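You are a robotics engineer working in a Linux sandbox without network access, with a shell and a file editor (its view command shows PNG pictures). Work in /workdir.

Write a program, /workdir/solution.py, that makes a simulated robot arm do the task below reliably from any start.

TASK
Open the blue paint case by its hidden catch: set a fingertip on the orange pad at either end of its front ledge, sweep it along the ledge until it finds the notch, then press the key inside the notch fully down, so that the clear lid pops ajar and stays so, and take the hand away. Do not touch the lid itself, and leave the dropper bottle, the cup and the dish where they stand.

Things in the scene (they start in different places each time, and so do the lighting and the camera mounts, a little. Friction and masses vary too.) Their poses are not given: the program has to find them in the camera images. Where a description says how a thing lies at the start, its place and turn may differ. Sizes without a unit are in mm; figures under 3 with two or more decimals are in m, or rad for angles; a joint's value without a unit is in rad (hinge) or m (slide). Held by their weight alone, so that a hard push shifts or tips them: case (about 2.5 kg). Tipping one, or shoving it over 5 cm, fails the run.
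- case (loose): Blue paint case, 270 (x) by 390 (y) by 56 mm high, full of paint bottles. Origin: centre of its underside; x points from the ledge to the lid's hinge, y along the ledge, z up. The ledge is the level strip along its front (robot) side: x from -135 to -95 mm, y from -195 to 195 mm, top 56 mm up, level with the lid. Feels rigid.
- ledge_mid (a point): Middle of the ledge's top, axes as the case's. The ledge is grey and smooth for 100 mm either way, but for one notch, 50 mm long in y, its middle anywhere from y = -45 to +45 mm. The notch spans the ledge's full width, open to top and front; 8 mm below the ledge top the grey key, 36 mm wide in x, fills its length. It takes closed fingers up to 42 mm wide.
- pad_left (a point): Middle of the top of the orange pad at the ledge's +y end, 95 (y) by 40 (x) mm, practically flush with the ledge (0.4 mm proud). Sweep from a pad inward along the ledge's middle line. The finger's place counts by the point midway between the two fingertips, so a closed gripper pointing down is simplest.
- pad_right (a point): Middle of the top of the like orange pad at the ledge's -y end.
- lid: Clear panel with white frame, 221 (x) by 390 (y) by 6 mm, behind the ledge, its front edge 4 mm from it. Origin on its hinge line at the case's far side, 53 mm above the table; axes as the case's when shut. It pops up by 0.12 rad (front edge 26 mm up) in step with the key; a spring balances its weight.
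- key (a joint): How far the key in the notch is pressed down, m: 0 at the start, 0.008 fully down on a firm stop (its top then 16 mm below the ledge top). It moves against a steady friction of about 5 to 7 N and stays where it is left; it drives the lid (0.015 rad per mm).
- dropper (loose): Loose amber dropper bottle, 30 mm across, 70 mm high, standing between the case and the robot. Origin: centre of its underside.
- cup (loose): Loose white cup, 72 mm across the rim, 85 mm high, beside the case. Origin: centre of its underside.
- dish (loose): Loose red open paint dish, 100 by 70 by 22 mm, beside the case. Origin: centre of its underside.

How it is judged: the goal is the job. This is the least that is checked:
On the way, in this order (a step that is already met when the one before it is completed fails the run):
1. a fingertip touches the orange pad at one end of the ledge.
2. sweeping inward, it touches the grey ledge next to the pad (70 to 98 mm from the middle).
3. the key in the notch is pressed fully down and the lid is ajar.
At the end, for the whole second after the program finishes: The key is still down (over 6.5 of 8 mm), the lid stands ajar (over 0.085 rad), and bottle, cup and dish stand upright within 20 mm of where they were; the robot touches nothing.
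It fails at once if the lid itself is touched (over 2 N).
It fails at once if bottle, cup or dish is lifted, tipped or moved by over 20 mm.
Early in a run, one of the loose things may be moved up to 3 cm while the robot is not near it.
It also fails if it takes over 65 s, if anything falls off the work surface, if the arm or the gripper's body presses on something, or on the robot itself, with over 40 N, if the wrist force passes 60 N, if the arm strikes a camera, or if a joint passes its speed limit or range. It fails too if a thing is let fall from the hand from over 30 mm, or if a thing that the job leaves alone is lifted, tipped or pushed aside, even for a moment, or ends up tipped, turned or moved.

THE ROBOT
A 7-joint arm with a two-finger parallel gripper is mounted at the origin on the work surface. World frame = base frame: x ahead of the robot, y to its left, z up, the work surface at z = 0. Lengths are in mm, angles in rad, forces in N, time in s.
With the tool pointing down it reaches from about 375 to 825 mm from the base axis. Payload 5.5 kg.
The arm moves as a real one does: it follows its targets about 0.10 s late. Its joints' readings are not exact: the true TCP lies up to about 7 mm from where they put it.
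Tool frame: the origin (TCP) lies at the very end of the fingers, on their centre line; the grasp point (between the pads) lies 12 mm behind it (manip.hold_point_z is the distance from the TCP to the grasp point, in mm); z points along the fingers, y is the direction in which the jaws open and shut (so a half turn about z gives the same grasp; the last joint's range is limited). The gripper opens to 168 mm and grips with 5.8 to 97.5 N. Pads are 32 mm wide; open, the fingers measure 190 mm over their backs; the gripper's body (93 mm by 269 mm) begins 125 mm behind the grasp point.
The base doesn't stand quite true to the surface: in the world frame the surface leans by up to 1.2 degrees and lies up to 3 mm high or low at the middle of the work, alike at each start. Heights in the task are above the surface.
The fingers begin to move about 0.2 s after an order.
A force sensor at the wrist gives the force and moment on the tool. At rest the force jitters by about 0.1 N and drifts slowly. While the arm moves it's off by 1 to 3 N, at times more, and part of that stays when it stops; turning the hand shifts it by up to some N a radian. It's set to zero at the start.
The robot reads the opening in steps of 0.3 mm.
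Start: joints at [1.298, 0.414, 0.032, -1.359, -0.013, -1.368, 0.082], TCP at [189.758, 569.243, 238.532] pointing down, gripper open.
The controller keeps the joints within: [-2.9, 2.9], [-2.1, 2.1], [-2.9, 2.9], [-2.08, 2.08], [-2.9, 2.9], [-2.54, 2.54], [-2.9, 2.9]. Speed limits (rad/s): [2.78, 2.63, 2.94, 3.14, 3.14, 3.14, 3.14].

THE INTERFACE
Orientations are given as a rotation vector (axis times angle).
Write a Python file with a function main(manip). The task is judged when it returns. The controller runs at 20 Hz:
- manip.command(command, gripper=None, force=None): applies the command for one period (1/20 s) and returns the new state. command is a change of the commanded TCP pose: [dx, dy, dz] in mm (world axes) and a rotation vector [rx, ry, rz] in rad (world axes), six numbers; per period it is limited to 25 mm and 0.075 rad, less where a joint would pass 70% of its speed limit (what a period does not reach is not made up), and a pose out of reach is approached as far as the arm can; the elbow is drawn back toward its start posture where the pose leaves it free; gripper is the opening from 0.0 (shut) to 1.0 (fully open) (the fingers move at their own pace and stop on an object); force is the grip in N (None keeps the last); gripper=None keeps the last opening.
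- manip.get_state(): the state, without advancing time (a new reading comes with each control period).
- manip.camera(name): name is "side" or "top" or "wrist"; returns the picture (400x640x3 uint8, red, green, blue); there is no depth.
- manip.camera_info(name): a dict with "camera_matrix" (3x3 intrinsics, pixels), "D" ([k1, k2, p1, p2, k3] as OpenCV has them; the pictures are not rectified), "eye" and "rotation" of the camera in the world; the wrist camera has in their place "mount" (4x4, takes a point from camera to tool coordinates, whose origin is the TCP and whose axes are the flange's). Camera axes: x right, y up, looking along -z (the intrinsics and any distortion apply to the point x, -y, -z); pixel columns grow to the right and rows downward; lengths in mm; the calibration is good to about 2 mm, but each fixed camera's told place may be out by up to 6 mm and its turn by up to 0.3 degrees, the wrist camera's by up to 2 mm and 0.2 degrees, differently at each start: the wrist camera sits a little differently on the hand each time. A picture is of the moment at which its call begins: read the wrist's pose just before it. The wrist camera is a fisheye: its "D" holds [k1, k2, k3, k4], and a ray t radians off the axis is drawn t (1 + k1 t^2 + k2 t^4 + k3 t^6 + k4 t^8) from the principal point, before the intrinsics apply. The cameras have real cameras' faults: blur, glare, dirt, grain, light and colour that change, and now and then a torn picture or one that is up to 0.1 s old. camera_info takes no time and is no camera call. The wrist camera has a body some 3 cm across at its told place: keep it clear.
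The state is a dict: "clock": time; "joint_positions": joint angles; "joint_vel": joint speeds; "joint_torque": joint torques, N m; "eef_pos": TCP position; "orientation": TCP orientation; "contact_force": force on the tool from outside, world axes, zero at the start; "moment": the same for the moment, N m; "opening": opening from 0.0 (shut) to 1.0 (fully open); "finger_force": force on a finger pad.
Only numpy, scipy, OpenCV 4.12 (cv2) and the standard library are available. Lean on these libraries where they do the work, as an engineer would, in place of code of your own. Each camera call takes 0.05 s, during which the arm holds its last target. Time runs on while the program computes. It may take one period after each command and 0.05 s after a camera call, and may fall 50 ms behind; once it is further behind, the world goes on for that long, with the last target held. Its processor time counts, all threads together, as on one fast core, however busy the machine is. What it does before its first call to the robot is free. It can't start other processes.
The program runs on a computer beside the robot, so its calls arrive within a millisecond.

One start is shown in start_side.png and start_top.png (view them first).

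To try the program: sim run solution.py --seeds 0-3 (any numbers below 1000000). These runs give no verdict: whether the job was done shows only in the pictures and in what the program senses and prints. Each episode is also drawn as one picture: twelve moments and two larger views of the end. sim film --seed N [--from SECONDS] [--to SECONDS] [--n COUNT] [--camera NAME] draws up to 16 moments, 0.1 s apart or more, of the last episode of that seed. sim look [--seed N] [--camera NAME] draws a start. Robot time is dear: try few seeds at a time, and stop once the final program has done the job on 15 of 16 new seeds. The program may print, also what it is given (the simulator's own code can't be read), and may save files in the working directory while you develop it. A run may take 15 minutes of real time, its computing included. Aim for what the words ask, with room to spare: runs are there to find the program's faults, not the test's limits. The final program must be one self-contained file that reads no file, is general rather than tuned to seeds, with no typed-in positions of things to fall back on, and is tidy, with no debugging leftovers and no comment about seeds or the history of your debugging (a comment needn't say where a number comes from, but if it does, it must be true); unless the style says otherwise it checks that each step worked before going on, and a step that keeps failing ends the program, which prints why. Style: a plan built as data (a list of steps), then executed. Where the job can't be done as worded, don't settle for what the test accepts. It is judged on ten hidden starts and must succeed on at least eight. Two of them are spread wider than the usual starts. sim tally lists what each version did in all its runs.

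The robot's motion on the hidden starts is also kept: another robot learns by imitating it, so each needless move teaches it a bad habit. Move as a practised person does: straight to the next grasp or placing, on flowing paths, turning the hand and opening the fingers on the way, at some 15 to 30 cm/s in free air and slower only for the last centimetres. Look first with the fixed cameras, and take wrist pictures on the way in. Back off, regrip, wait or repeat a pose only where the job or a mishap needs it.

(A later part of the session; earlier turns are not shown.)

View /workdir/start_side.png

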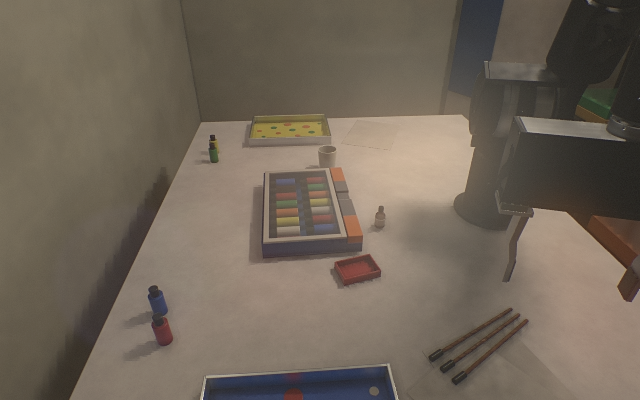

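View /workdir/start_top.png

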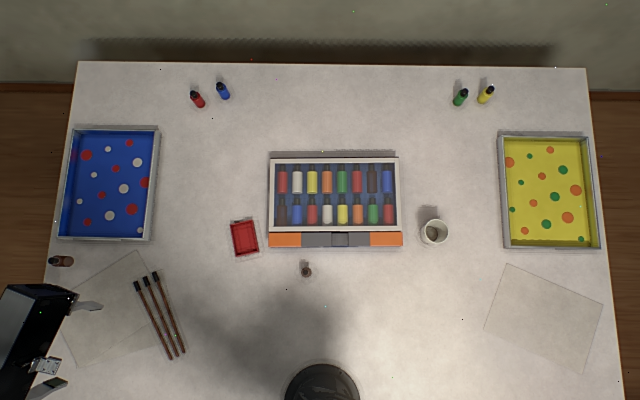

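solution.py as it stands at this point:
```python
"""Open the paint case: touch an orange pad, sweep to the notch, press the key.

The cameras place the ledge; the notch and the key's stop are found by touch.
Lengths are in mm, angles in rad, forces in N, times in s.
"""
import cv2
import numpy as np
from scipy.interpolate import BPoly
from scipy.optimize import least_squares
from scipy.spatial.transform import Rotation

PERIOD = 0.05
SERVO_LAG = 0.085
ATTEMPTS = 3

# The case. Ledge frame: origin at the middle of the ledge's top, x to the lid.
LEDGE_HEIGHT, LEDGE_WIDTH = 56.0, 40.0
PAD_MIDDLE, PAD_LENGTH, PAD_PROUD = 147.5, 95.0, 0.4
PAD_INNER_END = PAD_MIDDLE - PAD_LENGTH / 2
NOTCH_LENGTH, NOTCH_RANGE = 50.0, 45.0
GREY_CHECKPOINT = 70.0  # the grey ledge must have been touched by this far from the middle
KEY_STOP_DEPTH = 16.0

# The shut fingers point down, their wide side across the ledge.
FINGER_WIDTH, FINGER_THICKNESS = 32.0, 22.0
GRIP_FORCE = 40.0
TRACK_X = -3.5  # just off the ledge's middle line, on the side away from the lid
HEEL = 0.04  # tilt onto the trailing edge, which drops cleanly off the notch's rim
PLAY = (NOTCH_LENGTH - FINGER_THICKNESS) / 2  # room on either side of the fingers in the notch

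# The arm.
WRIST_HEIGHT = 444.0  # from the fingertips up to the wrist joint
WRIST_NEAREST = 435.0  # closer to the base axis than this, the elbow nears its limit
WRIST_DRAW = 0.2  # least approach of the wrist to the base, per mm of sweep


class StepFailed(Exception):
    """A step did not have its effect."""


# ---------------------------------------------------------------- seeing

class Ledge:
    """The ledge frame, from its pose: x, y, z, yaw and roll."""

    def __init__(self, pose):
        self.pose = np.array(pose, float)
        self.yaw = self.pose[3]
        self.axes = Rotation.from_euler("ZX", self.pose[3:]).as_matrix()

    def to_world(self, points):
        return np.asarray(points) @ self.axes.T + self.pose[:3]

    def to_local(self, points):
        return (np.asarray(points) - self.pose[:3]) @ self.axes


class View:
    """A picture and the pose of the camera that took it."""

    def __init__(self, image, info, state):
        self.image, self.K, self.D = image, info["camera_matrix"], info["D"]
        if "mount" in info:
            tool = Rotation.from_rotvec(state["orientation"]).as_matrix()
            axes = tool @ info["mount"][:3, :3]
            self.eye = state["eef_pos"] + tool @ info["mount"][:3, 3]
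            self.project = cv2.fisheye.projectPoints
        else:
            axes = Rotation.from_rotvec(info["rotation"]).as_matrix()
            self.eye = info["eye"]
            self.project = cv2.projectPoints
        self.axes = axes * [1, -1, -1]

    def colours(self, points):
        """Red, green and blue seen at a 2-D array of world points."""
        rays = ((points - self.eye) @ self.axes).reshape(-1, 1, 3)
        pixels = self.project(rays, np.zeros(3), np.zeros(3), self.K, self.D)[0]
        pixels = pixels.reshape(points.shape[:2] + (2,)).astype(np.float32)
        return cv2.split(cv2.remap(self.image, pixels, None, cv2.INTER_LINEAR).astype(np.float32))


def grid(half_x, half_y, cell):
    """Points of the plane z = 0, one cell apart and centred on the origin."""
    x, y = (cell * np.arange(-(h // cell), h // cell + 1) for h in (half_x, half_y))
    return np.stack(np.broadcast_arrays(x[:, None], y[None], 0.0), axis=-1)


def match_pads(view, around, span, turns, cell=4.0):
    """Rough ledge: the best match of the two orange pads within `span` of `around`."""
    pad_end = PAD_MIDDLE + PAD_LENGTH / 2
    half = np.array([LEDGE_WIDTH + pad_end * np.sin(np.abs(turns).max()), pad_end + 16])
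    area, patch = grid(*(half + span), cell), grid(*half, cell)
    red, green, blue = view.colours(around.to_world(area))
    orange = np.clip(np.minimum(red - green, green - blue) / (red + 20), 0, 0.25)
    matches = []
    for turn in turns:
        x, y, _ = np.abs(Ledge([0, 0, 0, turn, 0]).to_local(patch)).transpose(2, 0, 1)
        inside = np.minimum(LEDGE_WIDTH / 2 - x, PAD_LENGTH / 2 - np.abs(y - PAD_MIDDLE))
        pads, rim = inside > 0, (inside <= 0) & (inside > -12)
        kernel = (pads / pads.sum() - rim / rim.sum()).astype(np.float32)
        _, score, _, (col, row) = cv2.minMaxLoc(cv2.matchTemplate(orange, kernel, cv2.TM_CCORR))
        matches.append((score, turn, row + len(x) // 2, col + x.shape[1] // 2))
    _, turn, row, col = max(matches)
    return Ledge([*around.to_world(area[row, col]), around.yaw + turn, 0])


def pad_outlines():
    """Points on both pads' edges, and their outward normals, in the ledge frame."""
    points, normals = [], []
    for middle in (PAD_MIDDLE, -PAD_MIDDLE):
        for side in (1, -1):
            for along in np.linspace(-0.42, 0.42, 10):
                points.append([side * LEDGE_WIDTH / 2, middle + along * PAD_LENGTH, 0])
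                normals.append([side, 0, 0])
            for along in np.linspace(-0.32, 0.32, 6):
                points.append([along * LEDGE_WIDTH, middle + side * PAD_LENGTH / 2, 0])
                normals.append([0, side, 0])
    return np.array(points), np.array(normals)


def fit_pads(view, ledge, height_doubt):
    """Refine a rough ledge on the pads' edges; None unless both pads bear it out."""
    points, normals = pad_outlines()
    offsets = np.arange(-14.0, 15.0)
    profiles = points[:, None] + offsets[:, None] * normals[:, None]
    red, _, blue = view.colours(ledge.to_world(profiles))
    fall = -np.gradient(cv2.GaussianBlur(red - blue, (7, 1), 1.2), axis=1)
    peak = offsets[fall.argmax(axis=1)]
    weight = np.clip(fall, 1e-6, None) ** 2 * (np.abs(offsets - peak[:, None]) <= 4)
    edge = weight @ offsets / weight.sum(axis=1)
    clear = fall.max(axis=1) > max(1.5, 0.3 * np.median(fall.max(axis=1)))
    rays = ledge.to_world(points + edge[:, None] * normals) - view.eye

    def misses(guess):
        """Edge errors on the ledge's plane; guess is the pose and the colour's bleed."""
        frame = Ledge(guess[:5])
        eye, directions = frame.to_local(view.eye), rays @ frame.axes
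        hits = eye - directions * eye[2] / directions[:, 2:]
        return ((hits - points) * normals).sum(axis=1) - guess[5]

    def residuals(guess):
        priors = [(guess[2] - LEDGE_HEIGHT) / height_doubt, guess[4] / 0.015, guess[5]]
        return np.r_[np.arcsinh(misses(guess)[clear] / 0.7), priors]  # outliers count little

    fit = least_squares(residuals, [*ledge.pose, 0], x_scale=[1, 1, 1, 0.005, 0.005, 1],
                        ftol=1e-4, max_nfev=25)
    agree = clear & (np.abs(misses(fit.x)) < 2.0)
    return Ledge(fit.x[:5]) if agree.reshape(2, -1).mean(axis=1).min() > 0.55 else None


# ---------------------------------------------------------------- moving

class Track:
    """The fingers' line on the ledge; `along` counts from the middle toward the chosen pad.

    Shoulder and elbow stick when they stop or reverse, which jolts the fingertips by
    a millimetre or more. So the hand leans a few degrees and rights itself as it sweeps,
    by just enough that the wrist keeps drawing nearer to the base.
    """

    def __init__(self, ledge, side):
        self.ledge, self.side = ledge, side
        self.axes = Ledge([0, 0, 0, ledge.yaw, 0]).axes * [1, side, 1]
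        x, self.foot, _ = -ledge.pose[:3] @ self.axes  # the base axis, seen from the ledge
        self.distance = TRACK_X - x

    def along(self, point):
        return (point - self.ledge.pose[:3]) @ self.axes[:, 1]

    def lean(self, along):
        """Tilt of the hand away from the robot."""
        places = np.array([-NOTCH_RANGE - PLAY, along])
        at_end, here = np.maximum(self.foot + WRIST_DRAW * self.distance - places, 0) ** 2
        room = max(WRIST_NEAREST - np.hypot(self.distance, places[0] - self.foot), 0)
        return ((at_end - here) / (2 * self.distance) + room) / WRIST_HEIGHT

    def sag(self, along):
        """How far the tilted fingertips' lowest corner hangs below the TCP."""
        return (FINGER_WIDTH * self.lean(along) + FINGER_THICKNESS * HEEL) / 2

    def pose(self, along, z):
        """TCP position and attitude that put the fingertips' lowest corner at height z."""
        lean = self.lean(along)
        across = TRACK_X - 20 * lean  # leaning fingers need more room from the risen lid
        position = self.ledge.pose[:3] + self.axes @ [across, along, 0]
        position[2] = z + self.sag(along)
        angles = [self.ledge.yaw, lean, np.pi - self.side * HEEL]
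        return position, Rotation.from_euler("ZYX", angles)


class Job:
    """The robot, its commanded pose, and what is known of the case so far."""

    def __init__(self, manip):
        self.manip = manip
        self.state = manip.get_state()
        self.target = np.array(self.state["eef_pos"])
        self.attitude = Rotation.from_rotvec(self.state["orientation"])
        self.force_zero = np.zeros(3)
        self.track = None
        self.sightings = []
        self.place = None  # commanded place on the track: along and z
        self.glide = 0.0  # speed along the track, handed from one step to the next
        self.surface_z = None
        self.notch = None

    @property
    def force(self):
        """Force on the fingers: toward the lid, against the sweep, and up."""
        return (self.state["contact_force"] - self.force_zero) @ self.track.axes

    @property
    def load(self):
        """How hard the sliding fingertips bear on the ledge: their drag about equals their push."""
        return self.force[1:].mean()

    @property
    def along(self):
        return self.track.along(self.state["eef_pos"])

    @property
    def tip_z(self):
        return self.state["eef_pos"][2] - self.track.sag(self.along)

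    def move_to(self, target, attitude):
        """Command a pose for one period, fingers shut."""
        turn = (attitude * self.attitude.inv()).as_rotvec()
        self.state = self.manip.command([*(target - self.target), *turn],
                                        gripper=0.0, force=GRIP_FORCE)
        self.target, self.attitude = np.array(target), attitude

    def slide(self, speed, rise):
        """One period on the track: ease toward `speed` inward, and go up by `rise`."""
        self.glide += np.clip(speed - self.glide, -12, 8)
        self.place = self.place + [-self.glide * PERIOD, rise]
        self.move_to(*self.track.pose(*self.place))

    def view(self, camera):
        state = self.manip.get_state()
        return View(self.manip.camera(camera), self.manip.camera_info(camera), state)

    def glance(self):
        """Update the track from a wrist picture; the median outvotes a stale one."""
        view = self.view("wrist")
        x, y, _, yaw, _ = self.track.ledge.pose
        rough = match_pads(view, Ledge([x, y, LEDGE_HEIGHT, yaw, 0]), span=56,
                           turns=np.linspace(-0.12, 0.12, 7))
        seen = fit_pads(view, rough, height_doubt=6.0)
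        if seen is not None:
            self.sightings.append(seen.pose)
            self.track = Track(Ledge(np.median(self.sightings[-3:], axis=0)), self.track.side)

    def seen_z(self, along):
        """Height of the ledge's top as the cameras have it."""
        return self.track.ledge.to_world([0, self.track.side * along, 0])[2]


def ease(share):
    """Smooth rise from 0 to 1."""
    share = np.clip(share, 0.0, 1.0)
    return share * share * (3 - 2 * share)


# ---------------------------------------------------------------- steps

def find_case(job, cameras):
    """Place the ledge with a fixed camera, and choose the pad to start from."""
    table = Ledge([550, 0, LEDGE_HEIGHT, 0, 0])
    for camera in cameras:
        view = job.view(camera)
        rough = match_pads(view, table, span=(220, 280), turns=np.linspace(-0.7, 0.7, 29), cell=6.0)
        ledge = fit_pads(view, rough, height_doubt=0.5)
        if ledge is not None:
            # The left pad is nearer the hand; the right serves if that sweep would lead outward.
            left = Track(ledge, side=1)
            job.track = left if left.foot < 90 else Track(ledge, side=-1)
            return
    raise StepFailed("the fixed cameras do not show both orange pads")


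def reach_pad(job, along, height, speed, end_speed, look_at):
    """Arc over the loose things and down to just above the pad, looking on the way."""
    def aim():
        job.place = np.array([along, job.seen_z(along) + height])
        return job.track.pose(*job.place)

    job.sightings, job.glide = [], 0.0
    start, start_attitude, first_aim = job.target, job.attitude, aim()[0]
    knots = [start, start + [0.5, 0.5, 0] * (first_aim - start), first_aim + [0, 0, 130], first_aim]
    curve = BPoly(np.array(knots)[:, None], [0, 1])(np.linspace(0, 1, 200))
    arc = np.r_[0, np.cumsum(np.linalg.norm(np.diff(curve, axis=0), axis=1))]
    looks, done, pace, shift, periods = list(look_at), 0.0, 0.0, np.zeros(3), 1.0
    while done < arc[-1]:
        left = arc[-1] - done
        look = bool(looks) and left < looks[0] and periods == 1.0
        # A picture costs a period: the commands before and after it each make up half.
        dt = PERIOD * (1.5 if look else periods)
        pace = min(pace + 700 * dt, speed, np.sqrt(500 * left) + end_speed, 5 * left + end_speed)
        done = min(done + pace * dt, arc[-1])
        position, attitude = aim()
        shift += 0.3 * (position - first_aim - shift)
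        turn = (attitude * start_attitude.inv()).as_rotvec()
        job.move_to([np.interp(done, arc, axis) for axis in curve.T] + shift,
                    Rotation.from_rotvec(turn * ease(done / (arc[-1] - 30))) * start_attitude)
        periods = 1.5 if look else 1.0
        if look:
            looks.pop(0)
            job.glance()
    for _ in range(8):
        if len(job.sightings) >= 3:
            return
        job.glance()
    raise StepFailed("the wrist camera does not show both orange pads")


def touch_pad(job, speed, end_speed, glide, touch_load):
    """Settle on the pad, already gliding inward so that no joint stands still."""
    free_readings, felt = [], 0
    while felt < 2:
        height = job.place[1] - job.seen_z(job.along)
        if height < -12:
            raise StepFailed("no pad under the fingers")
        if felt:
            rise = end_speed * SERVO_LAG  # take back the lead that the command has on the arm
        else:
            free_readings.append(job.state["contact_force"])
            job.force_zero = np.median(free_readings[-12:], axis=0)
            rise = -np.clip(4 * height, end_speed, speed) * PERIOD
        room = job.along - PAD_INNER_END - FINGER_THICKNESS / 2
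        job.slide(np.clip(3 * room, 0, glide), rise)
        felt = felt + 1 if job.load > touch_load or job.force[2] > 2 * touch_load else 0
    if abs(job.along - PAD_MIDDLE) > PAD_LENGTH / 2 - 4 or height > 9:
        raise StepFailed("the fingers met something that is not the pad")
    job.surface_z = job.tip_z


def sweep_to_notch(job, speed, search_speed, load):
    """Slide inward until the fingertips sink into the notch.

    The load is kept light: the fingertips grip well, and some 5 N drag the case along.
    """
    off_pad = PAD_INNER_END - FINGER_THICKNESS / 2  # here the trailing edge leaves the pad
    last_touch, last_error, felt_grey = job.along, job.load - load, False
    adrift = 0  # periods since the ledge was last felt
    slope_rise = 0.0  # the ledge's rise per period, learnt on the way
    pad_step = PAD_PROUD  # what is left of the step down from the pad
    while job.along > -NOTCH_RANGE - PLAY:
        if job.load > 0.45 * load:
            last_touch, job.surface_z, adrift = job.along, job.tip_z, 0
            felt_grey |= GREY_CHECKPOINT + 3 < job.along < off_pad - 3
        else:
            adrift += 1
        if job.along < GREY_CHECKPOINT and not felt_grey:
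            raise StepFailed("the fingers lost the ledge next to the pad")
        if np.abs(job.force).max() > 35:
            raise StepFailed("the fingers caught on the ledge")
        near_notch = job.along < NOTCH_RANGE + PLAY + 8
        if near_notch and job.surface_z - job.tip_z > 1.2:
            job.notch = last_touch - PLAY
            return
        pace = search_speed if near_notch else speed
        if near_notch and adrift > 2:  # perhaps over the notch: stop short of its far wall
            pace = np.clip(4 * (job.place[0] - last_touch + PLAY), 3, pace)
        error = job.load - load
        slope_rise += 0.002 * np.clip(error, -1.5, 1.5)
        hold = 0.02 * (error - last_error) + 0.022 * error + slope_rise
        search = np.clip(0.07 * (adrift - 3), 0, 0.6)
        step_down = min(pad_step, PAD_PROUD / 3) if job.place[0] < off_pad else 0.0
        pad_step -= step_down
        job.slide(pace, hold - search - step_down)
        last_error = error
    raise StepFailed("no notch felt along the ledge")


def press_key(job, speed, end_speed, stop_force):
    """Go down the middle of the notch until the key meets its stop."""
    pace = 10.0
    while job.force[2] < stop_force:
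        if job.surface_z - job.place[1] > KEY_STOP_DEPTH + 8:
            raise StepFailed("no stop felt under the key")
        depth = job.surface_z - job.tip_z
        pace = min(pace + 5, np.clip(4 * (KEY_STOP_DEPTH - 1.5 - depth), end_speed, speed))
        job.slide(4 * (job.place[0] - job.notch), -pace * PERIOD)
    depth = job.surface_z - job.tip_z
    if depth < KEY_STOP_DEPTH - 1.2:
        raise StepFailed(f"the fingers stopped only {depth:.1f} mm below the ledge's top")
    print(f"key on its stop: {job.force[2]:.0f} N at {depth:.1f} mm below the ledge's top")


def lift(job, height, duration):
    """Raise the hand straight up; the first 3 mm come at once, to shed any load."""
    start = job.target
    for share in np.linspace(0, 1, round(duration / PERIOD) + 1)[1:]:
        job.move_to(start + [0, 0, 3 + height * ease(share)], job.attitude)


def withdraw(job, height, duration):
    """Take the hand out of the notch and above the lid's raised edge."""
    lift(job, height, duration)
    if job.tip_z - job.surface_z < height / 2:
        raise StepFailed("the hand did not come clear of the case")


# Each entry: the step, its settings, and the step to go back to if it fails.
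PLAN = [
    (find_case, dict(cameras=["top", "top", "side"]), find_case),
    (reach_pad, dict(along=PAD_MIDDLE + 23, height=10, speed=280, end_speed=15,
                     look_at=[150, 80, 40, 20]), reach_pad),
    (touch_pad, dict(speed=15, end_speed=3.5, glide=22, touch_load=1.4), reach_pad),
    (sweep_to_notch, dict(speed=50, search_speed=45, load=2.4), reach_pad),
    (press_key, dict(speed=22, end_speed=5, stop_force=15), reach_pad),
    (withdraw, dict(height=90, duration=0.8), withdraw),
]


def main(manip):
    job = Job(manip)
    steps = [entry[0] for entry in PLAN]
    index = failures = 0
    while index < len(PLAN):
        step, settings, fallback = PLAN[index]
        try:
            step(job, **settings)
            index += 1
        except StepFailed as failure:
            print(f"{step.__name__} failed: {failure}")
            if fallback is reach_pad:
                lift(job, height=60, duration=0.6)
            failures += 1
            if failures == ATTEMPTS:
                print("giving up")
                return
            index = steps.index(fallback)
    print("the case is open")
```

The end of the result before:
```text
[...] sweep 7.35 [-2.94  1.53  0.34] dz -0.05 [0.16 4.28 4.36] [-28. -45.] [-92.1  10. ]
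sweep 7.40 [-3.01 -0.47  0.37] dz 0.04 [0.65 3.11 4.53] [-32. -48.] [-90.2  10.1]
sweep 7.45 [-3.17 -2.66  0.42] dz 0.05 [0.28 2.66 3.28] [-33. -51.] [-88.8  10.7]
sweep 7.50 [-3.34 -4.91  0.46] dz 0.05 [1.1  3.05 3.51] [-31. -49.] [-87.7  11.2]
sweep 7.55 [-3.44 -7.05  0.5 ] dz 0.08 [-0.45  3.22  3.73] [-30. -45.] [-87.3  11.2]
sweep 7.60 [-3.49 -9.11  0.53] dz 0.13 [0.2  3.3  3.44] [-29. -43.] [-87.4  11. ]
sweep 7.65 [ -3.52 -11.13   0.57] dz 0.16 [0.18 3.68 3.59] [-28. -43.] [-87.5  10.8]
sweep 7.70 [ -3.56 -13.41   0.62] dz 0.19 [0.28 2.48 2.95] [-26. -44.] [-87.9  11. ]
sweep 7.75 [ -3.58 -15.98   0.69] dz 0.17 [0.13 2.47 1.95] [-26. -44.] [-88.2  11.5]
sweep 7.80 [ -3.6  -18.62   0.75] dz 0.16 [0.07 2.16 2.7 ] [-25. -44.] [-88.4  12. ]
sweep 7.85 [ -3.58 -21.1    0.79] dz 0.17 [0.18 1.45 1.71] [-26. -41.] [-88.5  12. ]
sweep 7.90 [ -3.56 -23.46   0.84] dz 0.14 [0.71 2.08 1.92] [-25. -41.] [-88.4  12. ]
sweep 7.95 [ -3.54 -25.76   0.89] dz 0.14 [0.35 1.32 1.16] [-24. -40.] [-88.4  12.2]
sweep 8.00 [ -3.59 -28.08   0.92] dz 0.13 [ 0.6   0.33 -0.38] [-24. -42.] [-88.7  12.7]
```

```bash
cd /workdir; python3 - <<'E'
s=open('solution.py').read()
def r(a,b):
    global s
    assert s.count(a)==1,a
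    s=s.replace(a,b)
r("SERVO_LAG = 0.085\n","")
r('''WRIST_DRAW = 0.2  # least approach of the wrist to the base, per mm of sweep
''','''DRAW_PER_SWEEP = 0.2  # least approach of the wrist to the base, per mm of sweep
DRAW_PER_DESCENT = 1.5  # the same per mm of descent
START_DROOP = 0.5  # at the start the TCP hangs this far below its commanded place
''')
a=s.index("class Track:");b=s.index("class Job:")
s=s[:a]+'''def sag(attitude):
    """How far the tilted fingertips' lowest corner hangs below the TCP."""
    return np.abs(attitude.as_matrix()[2, :2]) @ [FINGER_WIDTH / 2, FINGER_THICKNESS / 2]


class Track:
    """The fingers' line on the ledge; `along` counts from the middle toward the chosen pad.

    Shoulder and elbow stick when they stop or reverse, which jolts the fingertips by a
    millimetre or more. So the hand leans a few degrees away from the robot and rights
    itself as it sweeps and sinks: the wrist then draws nearer to the base all the way.
    """

    def __init__(self, ledge, side):
        self.ledge, self.side = ledge, side
        self.axes = Ledge([0, 0, 0, ledge.yaw, 0]).axes * [1, side, 1]
        x, self.foot, _ = -ledge.pose[:3] @ self.axes  # the base axis, seen from the ledge
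        self.distance = TRACK_X - x

    def along(self, point):
        return (point - self.ledge.pose[:3]) @ self.axes[:, 1]

    def seen_z(self, along):
        """Height of the ledge's top as the cameras have it."""
        return self.ledge.to_world([0, self.side * along, 0])[2]

    def pose(self, along, z):
        """TCP position and attitude that put the fingertips' lowest corner at height z."""
        places = np.array([SWEEP_END, along])
        at_end, here = np.maximum(self.foot + DRAW_PER_SWEEP * self.distance - places, 0) ** 2
        for_sweep = (at_end - here) / (2 * self.distance)
        for_reach = max(WRIST_NEAREST - np.hypot(self.distance, SWEEP_END - self.foot), 0)
        for_descent = DRAW_PER_DESCENT * (z - self.seen_z(along) + KEY_STOP_DEPTH)
        lean_at_stop = (for_sweep + for_reach) / WRIST_HEIGHT
        lean = lean_at_stop + for_descent / WRIST_HEIGHT
        attitude = Rotation.from_euler("ZYX", [self.ledge.yaw, lean, np.pi - self.side * HEEL])
        across = TRACK_X - 20 * lean_at_stop  # leaning fingers need more room from the risen lid
        position = self.ledge.pose[:3] + self.axes @ [across, along, 0]
        position[2] = z + sag(attitude)
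        return position, attitude


'''+s[b:]
r('''in the notch

# The arm.''','''in the notch
SWEEP_END = -NOTCH_RANGE - PLAY

# The arm.''')
r('self.target = np.array(self.state["eef_pos"])','self.target = self.state["eef_pos"] + np.array([0, 0, START_DROOP])')
r('- self.track.sag(self.along)','- sag(Rotation.from_rotvec(self.state["orientation"]))')
r('''
    def seen_z(self, along):
        """Height of the ledge's top as the cameras have it."""
        return self.track.ledge.to_world([0, self.track.side * along, 0])[2]
''','')
s=s.replace("job.seen_z","job.track.seen_z")
r("left.foot < 90","left.foot < 75")
r("rise = end_speed * SERVO_LAG  # take back the lead that the command has on the arm","rise = max(job.tip_z - 0.1 - job.place[1], 0)  # take back the command's lead")
a=s.index("    off_pad = PAD");b=s.index("def press_key")
s=s[:a]+'''    off_pad = PAD_INNER_END - FINGER_THICKNESS / 2  # here the trailing edge leaves the pad
    last_touch, last_error, felt_grey = job.along, job.load - load, False
    adrift = 0  # periods since the ledge was last felt
    slope_rise = 0.0  # the ledge's rise per period, learnt on the way
    while job.along > SWEEP_END:
        error = job.load - load
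        if job.load > 0.4 * load:
            last_touch, job.surface_z, adrift = job.along, job.tip_z, 0
            felt_grey |= GREY_CHECKPOINT + 3 < job.along < off_pad - 3
            slope_rise += 0.002 * np.clip(error, -1.5, 1.5)
            rise = 0.02 * (error - last_error) + 0.028 * error + slope_rise
        else:  # feel for the ledge, from where it last was and ever faster
            adrift += 1
            step = PAD_PROUD / 2 if last_touch > off_pad - 3 > job.place[0] else 0.0
            reach = job.surface_z - 0.1 - step
            rise = min(reach - job.place[1], -min(0.02 * adrift ** 1.5, 0.6))
        last_error = error

        if job.along < GREY_CHECKPOINT and not felt_grey:
            raise StepFailed("the fingers lost the ledge next to the pad")
        if np.abs(job.force).max() > 35:
            raise StepFailed("the fingers caught on the ledge")
        pace = speed
        if job.along < NOTCH_RANGE + PLAY + 8 and adrift > 3:  # perhaps over the notch
            job.notch = last_touch - PLAY - 2
            if job.surface_z - job.tip_z > 1.2:
                return
            pace = np.clip(5 * (job.place[0] - job.notch), 3, speed)
        job.slide(pace, rise)
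    raise StepFailed("no notch felt along the ledge")


'''+s[b:]
r("def sweep_to_notch(job, speed, search_speed, load)","def sweep_to_notch(job, speed, load)")
r("speed=50, search_speed=45, load=2.4","speed=45, load=2.9")
r("height=10, speed=280","height=11, speed=280")
open('solution.py','w').write(s)
E
sed -i 's/\[2\]+.52)/[2])/' show.py
cat solution.py wrap.py > dev.py; sim run dev.py --seeds 6-9 | tee o.txt; python3 show.py $(awk '/ log /{print $2}' o.txt)
```

View /workdir/w.png

```text
seed 6: ran (10.8 s)
  peaks (forces smoothed over 0.04 s; joint_speed as a share of its limit): {'wrist_N': 18.22, 'joint_speed': 0.22}
  printed:
    key on its stop: 18 N at 16.0 mm below the ledge's top
    the case is open
    log 374598
seed 7: ran (10.85 s)
  peaks (forces smoothed over 0.04 s; joint_speed as a share of its limit): {'wrist_N': 18.64, 'joint_speed': 0.19}
  printed:
    key on its stop: 20 N at 15.8 mm below the ledge's top
    the case is open
    log 334303
seed 8: ran (9.85 s)
  peaks (forces smoothed over 0.04 s; joint_speed as a share of its limit): {'wrist_N': 19.49, 'joint_speed': 0.19}
  printed:
    key on its stop: 19 N at 15.7 mm below the ledge's top
    the case is open
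    log 369425
seed 9: ran (20.85 s)
  peaks (forces smoothed over 0.04 s; joint_speed as a share of its limit): {'wrist_N': 17.08, 'joint_speed': 0.24}
  printed:
    sweep_to_notch failed: the fingers lost the ledge next to the pad
    sweep_to_notch failed: the fingers lost the ledge next to the pad
    key on its stop: 18 N at 16.3 mm below the ledge's top
    the case is open
    log 347812
seed 6 drawn, picture: /workdir/pics/film_20_6.png
seed 7 drawn, picture: /workdir/pics/film_20_7.png
seed 8 drawn, picture: /workdir/pics/film_20_8.png
seed 9 drawn, picture: /workdir/pics/film_20_9.png
4 run
374598 ledge [444.92 -85.31  59.91  -2.88   0.33] top-wrist [-9.83 -5.22] n 4 foot 63 moved [-2.36 -6.49  0.91] q4 -1.92
    land [ -5.52 116.21  -1.91] sweep Fz mean 3.1 max 8.3 contact 0.88 press |Fxy| [2.8  6.01] notch 37.84790443334551 bias [ 0.02 -0.34  0.57]
334303 ledge [458.74  97.55  54.98  -6.26  -0.51] top-wrist [-8.71 -5.73] n 4 foot -147 moved [-2.11 -1.14 -0.04] q4 -1.94
    land [ -3.27 144.65   0.8 ] sweep Fz mean 2.7 max 6.1 contact 0.93 press |Fxy| [2.72 5.28] notch -20.82797127395432 bias [-0.    0.05  0.06]
369425 ledge [437.42  22.99  55.5    7.73  -0.83] top-wrist [-5.32 -6.94] n 4 foot 36 moved [-1.15 -5.39  0.67] q4 -1.95
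    land [ -4.85 148.4    2.64] sweep Fz mean 2.9 max 10.4 contact 0.90 press |Fxy| [3.36 6.72] notch 27.888091543867624 bias [ 0.29 -0.13 -0.07]
347812 ledge [520.44 -13.59  55.6    6.7   -0.18] top-wrist [2.71 0.44] n 4 foot 74 moved [2.36 1.01 0.24] q4 -1.81
    land [  -1.36 -163.      6.73] sweep Fz mean 1.7 max 5.8 contact 0.82 press |Fxy| [4.14 3.1 ] notch -21.210126968908856 bias [0.11 0.05 0.28]
```

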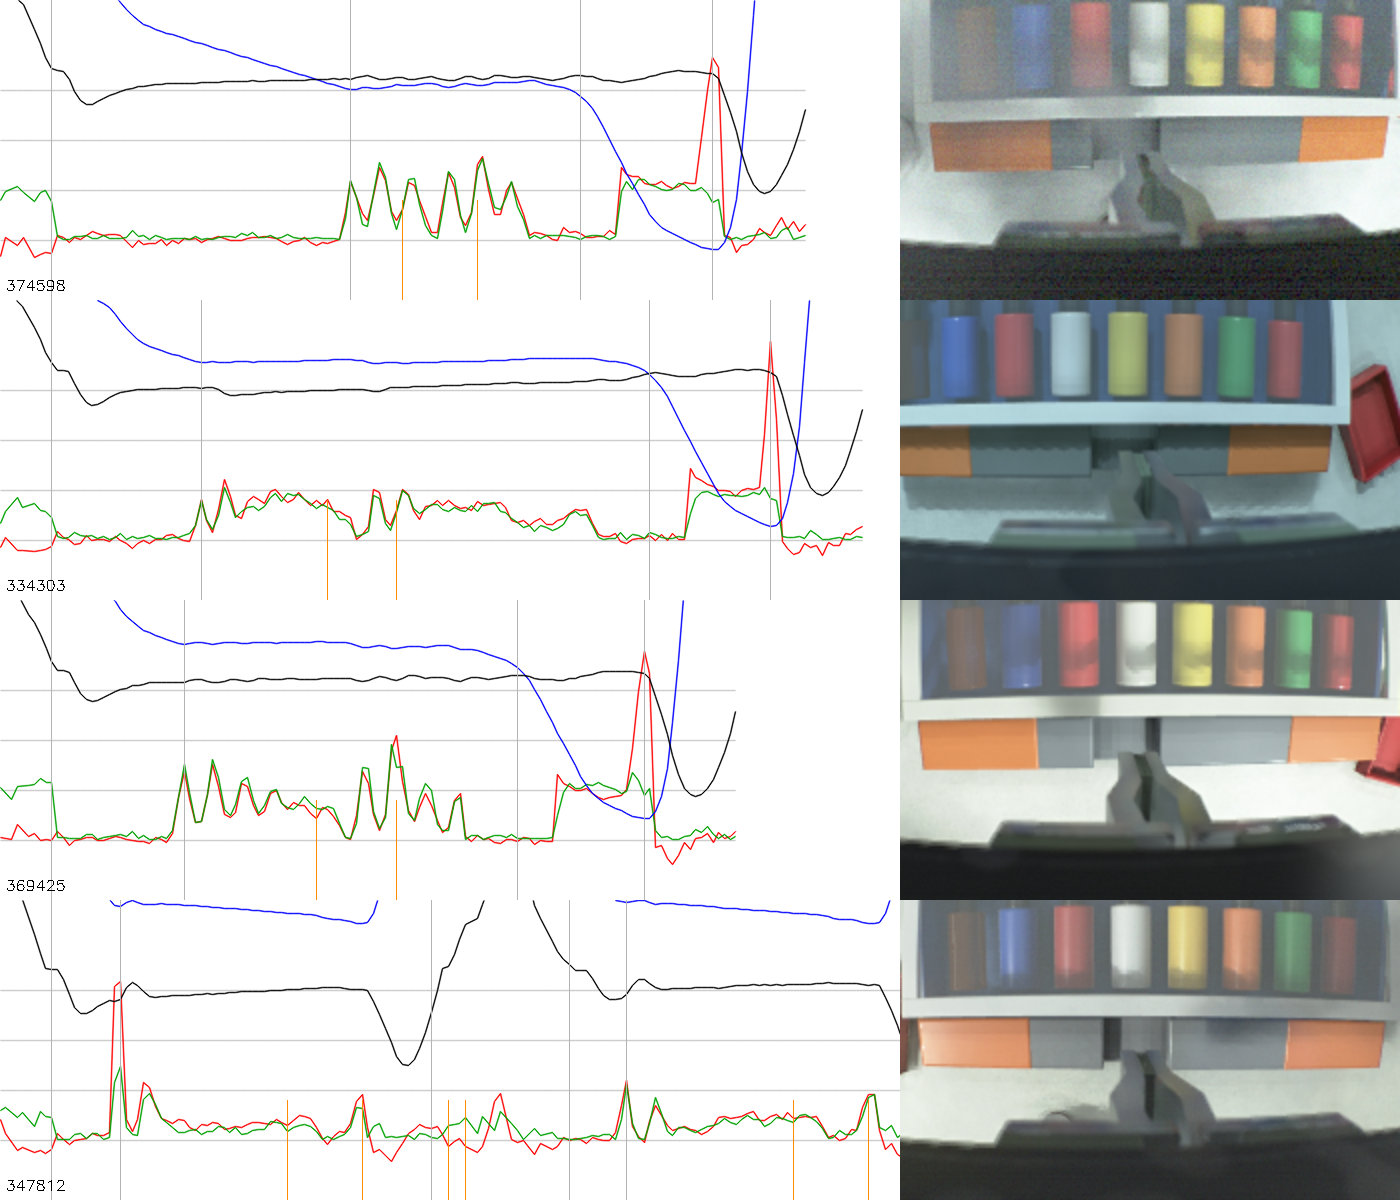

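```bash
cd /workdir; python3 show.py -v 347812 | grep -v press | sed -n '1,75p'; cat > arx.py <<'E'
import pickle,glob,numpy as np
from solution import *
np.set_printoptions(precision=2,suppress=True,linewidth=200)
for f in sorted(glob.glob('d/r*.pkl')):
    l=pickle.load(open(f,'rb'));L=Ledge(l['st'][-1][3]);K=np.array([x[0][:5] for x in l['st']])
    F=np.array([(x[2]['contact_force']-x[4])@L.axes for x in l['st']]);F=(np.abs(F[:,1])+F[:,2])/2
    c=np.array([x[1][2] for x in l['st']]);z=np.array([x[2]['eef_pos'][2] for x in l['st']]);dc=np.r_[0,np.diff(c)];dF=np.r_[0,np.diff(F)]
    I=[i for i in range(5,len(K)) if K[i]=='sweep' and F[i-2:i+1].min()>1]
    if len(I)<15: continue
    I=np.array(I);X=np.c_[dF[I-1],dF[I-2],dc[I],dc[I-1],dc[I-2],I*0+1]
    w=np.linalg.lstsq(X,dF[I],rcond=None)[0];print(f,len(I),w,'dc',w[2:5].sum()/(1-w[0]-w[1]),(X@w-dF[I]).std().round(2),dF[I].std().round(2),'dz/dF',np.polyfit(dF[I],np.r_[0,np.diff(z)][I],1))
    print('   sight',[np.round([Ledge(p).to_world([0,s*150,0])[2] for s in(1,-1)],1) for p in l['sight']])
E
python3 arx.py
```

```text
347812 ledge [520.44 -13.59  55.6    6.7   -0.18] top-wrist [2.71 0.44] n 4 foot 74 moved [2.36 1.01 0.24] q4 -1.81
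touch 3.85 [  -0.85 -171.79   13.84] dz -1.29 [-0.17 -0.09  0.68] [  1. -68.] [-112.1   12.8]
touch 3.90 [  -1.07 -171.53   12.04] dz -0.28 [ 0.49 -0.06  0.04] [-19. -96.] [-130.4   10.5]
touch 3.95 [  -1.45 -171.06   10.56] dz 0.41 [ 0.41 -0.06 -0.42] [ -50. -120.] [-131.8   12. ]
touch 4.00 [  -1.9  -170.34    9.63] dz 0.55 [ 0.21  0.51 -0.07] [ -74. -132.] [-125.1   13.8]
touch 4.05 [  -2.12 -169.45    9.16] dz 0.24 [-0.34  0.64  0.07] [ -86. -132.] [-116.2   14.8]
touch 4.10 [  -2.05 -168.48    8.93] dz -0.33 [-0.17  0.17  0.17] [ -88. -127.] [-109.    14.7]
touch 4.15 [  -1.8  -167.43    8.73] dz -0.90 [0.38 0.66 0.68] [ -82. -122.] [-104.8   14.3]
touch 4.20 [  -1.54 -166.35    8.38] dz -1.34 [-0.11  0.6   0.48] [ -74. -122.] [-103.4   13.9]
touch 4.25 [  -1.37 -165.25    7.83] dz -1.58 [ 0.12 -0.04  0.48] [ -68. -121.] [-103.8   13.8]
touch 4.30 [  -1.33 -164.15    7.11] dz -1.65 [-0.14  0.25  0.78] [ -61. -122.] [-105.1   13.9]
touch 4.35 [  -1.31 -163.69    6.46] dz -1.74 [-0.86 -5.74 15.33] [ -63. -108.] [-103.8   11.8]
touch 4.40 [  -1.34 -163.72    6.35] dz 0.07 [ 0.36 -7.37 15.87] [-59. -71.] [-88.1  16.8]
sweep 4.45 [  -1.36 -163.      6.73] dz -0.05 [-1.24 -1.29  2.01] [-35. -18.] [-90.2  17.9]
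sweep 4.50 [  -0.42 -161.42    6.91] dz -0.47 [0.16 0.6  0.83] [-24. -16.] [-105.    11.3]
sweep 4.55 [  -0.08 -159.62    6.75] dz -0.33 [ 1.1  -0.49  2.06] [-30. -48.] [-113.4    8.9]
sweep 4.60 [  -0.7  -158.05    6.54] dz -0.13 [ 3.05 -4.08  5.78] [-44. -67.] [-113.2    8.9]
sweep 4.65 [  -1.78 -156.56    6.54] dz 0.01 [ 1.34 -4.61  5.22] [-52. -78.] [-108.4   10. ]
sweep 4.70 [  -2.76 -154.42    6.59] dz 0.02 [ 0.82 -3.56  3.33] [-55. -80.] [-105.1   12.4]
sweep 4.75 [  -3.42 -151.63    6.63] dz -0.02 [ 0.31 -2.12  2.15] [-54. -79.] [-104.4   13.4]
sweep 4.80 [  -3.46 -148.72    6.6 ] dz -0.02 [-0.13 -1.73  1.94] [-53. -75.] [-104.7   13.8]
sweep 4.85 [  -3.12 -145.93    6.55] dz 0.00 [-0.13 -1.23  1.69] [-51. -73.] [-104.9   13.7]
sweep 4.90 [  -2.76 -143.2     6.51] dz -0.00 [ 0.51 -0.74  2.08] [-51. -72.] [-104.9   13.5]
sweep 4.95 [  -2.46 -140.58    6.47] dz -0.01 [-0.2  -0.78  1.94] [-50. -73.] [-104.8   13.5]
sweep 5.00 [  -2.27 -138.1     6.44] dz -0.02 [ 0.23 -0.98  1.21] [-50. -72.] [-104.6   13.5]
sweep 5.05 [  -2.15 -135.73    6.41] dz -0.03 [ 0.1  -1.01  0.95] [-49. -72.] [-104.5   13.6]
sweep 5.10 [  -2.09 -133.43    6.37] dz -0.05 [ 0.35 -0.54  1.52] [-49. -72.] [-104.3   13.6]
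sweep 5.15 [  -2.06 -131.19    6.32] dz -0.10 [-0.12 -0.88  1.46] [-47. -71.] [-104.3   13.4]
sweep 5.20 [  -2.02 -128.98    6.27] dz -0.10 [-0.26 -0.87  1.76] [-49. -72.] [-104.    13.5]
sweep 5.25 [  -2.01 -126.79    6.22] dz -0.10 [ 0.25 -1.39  1.7 ] [-48. -71.] [-103.5   13.6]
sweep 5.30 [  -2.02 -124.58    6.18] dz -0.11 [ 0.45 -1.22  1.03] [-46. -69.] [-103.1   13.6]
sweep 5.35 [  -2.03 -122.36    6.14] dz -0.08 [ 0.41 -0.74  1.19] [-46. -68.] [-102.7   13.7]
sweep 5.40 [  -2.05 -120.11    6.11] dz -0.11 [ 0.62 -1.23  1.36] [-45. -66.] [-102.7   13.6]
sweep 5.45 [  -2.04 -117.84    6.07] dz -0.12 [ 0.61 -0.52  1.25] [-44. -66.] [-102.8   13.5]
sweep 5.50 [  -2.04 -115.6     6.02] dz -0.09 [-0.64 -0.65  1.51] [-43. -66.] [-102.6   13.6]
sweep 5.55 [  -2.06 -113.35    5.98] dz -0.10 [ 0.63 -0.93  1.79] [-43. -63.] [-102.4   13.5]
sweep 5.60 [  -2.07 -111.11    5.94] dz -0.12 [ 0.23 -1.04  1.73] [-43. -64.] [-102.3   13.4]
sweep 5.65 [  -2.08 -108.87    5.89] dz -0.13 [-0.34 -1.09  1.63] [-43. -63.] [-102.2   13.3]
sweep 5.70 [  -2.09 -106.65    5.85] dz -0.15 [ 0.11 -1.88  1.55] [-42. -64.] [-101.9   13.3]
sweep 5.75 [  -2.11 -104.43    5.79] dz -0.15 [ 0.22 -1.79  2.09] [-41. -64.] [-101.5   13.3]
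sweep 5.80 [  -2.13 -102.22    5.75] dz -0.16 [ 0.22 -1.62  1.76] [-41. -62.] [-101.    13.3]
sweep 5.85 [ -2.15 -99.98   5.7 ] dz -0.18 [ 0.12 -0.86  1.44] [-40. -61.] [-100.8   13.2]
sweep 5.90 [ -2.17 -97.74   5.65] dz -0.14 [ 0.2  -1.24  1.94] [-39. -60.] [-100.4   13.3]
sweep 5.95 [ -2.2  -95.49   5.61] dz -0.16 [ 0.04 -1.44  2.43] [-39. -59.] [-100.2   13.2]
sweep 6.00 [ -2.21 -93.23   5.57] dz -0.18 [ 0.19 -1.59  2.38] [-37. -58.] [-100.2   13. ]
sweep 6.05 [ -2.22 -90.99   5.51] dz -0.18 [ 0.78 -1.35  2.17] [-37. -58.] [-100.1   12.9]
sweep 6.10 [ -2.24 -88.66   5.43] dz -0.19 [ 0.37 -0.87  1.26] [-37. -59.] [-100.1   13. ]
sweep 6.15 [ -2.34 -86.14   5.29] dz -0.06 [0.11 0.03 0.12] [-36. -61.] [-100.5   14. ]
sweep 6.20 [ -2.44 -83.75   5.16] dz 0.02 [-0.01  0.37 -0.41] [-35. -59.] [-100.8   14.3]
sweep 6.25 [ -2.46 -81.54   5.09] dz -0.02 [ 0.15 -0.01  0.32] [-35. -56.] [-101.    13.8]
sweep 6.30 [ -2.4  -79.37   5.05] dz -0.14 [ 0.2  -0.39  0.82] [-35. -56.] [-101.1   13.1]
sweep 6.35 [ -2.35 -77.23   4.97] dz -0.28 [-0.2  -0.51  0.76] [-37. -61.] [-101.    12.7]
sweep 6.40 [ -2.3  -75.13   4.83] dz -0.45 [-0.23 -1.3   1.62] [-39. -66.] [-100.6   12.2]
sweep 6.45 [ -2.28 -73.2    4.69] dz -0.38 [-0.01 -3.28  3.83] [-39. -68.] [-98.4  12.7]
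sweep 6.50 [ -2.33 -71.27   4.64] dz -0.30 [ 1.3  -3.14  4.58] [-38. -58.] [-95.7  13.2]
sweep 6.55 [ -2.53 -69.     4.72] dz 3.80 [-0.1  -0.22  1.25] [-40. -42.] [-109.4   18.4]
sweep 6.60 [ -1.8  -67.05   5.65] dz 6.15 [ 0.16  1.31 -1.22] [-62.   5.] [-119.8   23.6]
sweep 6.65 [ -2.06 -65.99   7.7 ] dz 9.03 [ 0.87  1.63 -0.91] [-88.   3.] [-121.3   35.9]
sweep 6.70 [ -3.92 -65.22  11.07] dz 11.84 [ 0.01  0.28 -1.6 ] [-117.   49.] [-125.1   42.4]
sweep 6.75 [ -4.72 -64.82  16.19] dz 13.73 [-0.37  0.34 -2.11] [-146.  109.] [-125.2   42. ]
sweep 6.80 [ -4.25 -64.76  22.93] dz 14.43 [-0.35  0.22 -1.25] [-172.  147.] [-119.5   38.8]
sweep 6.85 [ -3.21 -64.79  30.74] dz 14.05 [ 0.38  0.38 -0.31] [-189.  166.] [-109.5   35.7]
sweep 6.90 [ -2.17 -64.96  38.95] dz 12.86 [0.95 0.42 0.64] [-191.  163.] [-97.4  32.9]
sweep 6.95 [ -1.43 -65.18  46.88] dz 11.10 [ 0.44 -0.06  1.02] [-179.  151.] [-87.   32.5]
sweep 7.00 [ -1.1  -65.38  54.13] dz 8.78 [-0.93  0.62  1.51] [-156.  136.] [-77.9  31.8]
sweep 7.05 [ -0.94 -65.69  60.29] dz 5.89 [0.24 0.54 1.21] [-124.  113.] [-70.3  30.3]
sweep 7.10 [ -0.79 -66.05  64.94] dz 2.41 [ 0.29 -0.21  1.14] [-85.  79.] [-63.7  28.4]
touch 8.35 [  -3.01 -170.     14.16] dz -1.86 [-0.42  0.02  0.18] [ -1. -39.] [-70.2  12.7]
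touch 8.40 [  -2.87 -169.96   13.12] dz -1.61 [0.22 0.17 0.07] [ -0. -65.] [-90.2   9.8]
touch 8.45 [  -3.23 -169.62   11.56] dz -0.84 [ 0.14 -0.28 -0.33] [ -1. -96.] [-110.9   10.6]
touch 8.50 [  -4.04 -168.92    9.83] dz 0.10 [-0.43  0.48  0.29] [ -16. -114.] [-121.4   13.1]
touch 8.55 [  -4.87 -168.18    8.49] dz 0.65 [-0.53 -0.33  0.04] [ -36. -117.] [-121.3   15. ]
touch 8.60 [  -5.38 -167.58    7.69] dz 0.67 [-0.29  0.53 -0.02] [ -51. -111.] [-116.3   15.5]
touch 8.65 [  -5.51 -167.13    7.31] dz 0.26 [-0.15  0.55 -0.  ] [ -60. -106.] [-110.2   15. ]
touch 8.70 [  -5.38 -166.55    7.09] dz -0.31 [-0.1  -0.05  0.71] [ -59. -101.] [-105.3   14.2]
d/r334303.pkl 61 [-0.31 -0.52  5.43 -5.88 -5.04  0.1 ] dc -2.9939759595512405 0.47 0.77 dz/dF [-0.03  0.03]
   sight [array([60., 58.]), array([55.3, 56.1]), array([53.3, 56.3]), array([53.7, 56.3])]
d/r337460.pkl 48 [ 0.11 -0.35 -1.36 -5.32 -4.63  0.19] dc -9.120526425452292 0.54 0.79 dz/dF [-0.02  0.02]
   sight [array([66.4, 61.9]), array([57.1, 57.3]), array([56.4, 56.9]), array([56. , 56.9])]
d/r338505.pkl 37 [  0.51  -0.43 -11.91   2.94  -2.73   0.42] dc -12.720879228327336 0.52 0.8 dz/dF [-0.01  0.03]
   sight [array([58.4, 55.9]), array([51.4, 51.8]), array([57.1, 55.5]), array([56.2, 55.6])]
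d/r347439.pkl 60 [  0.53  -0.25 -19.29  -1.66  -2.97   1.14] dc -32.98578209938783 0.53 0.8 dz/dF [-0.02  0.03]
   sight [array([60.4, 56.4]), array([55.4, 54.3]), array([55.1, 54.2]), array([49.5, 49.4])]
d/r347812.pkl 107 [ 0.26 -0.2  -0.7  -3.47  2.37 -0.1 ] dc -1.9058847517759827 0.38 1.16 dz/dF [-0.05 -0.  ]
   sight [array([58.2, 57.3]), array([54.7, 53.9]), array([55.1, 56.1]), array([55.2, 57. ])]
d/r348874.pkl 38 [-0.1  -0.18 -5.77 -7.42  2.44  0.29] dc -8.410807662190512 0.51 0.96 dz/dF [-0.01  0.02]
   sight [array([60.1, 57.2]), array([55.2, 55.6]), array([54. , 55.2]), array([54.8, 55.3])]
d/r369425.pkl 41 [  0.02   0.16  -1.81 -18.29  -0.8    0.78] dc -25.481563786264747 0.85 1.99 dz/dF [-0.04  0.03]
   sight [array([59.7, 58.7]), array([56.7, 57.8]), array([53.3, 57.7]), array([47.8, 53.4])]
d/r374598.pkl 26 [  0.04  -0.19  -0.16 -13.88  -5.34   0.74] dc -16.833910972560147 0.55 2.13 dz/dF [-0.04  0.02]
   sight [array([62.6, 59.5]), array([61.2, 59.2]), array([60.4, 59. ]), array([60.8, 59.1])]
```

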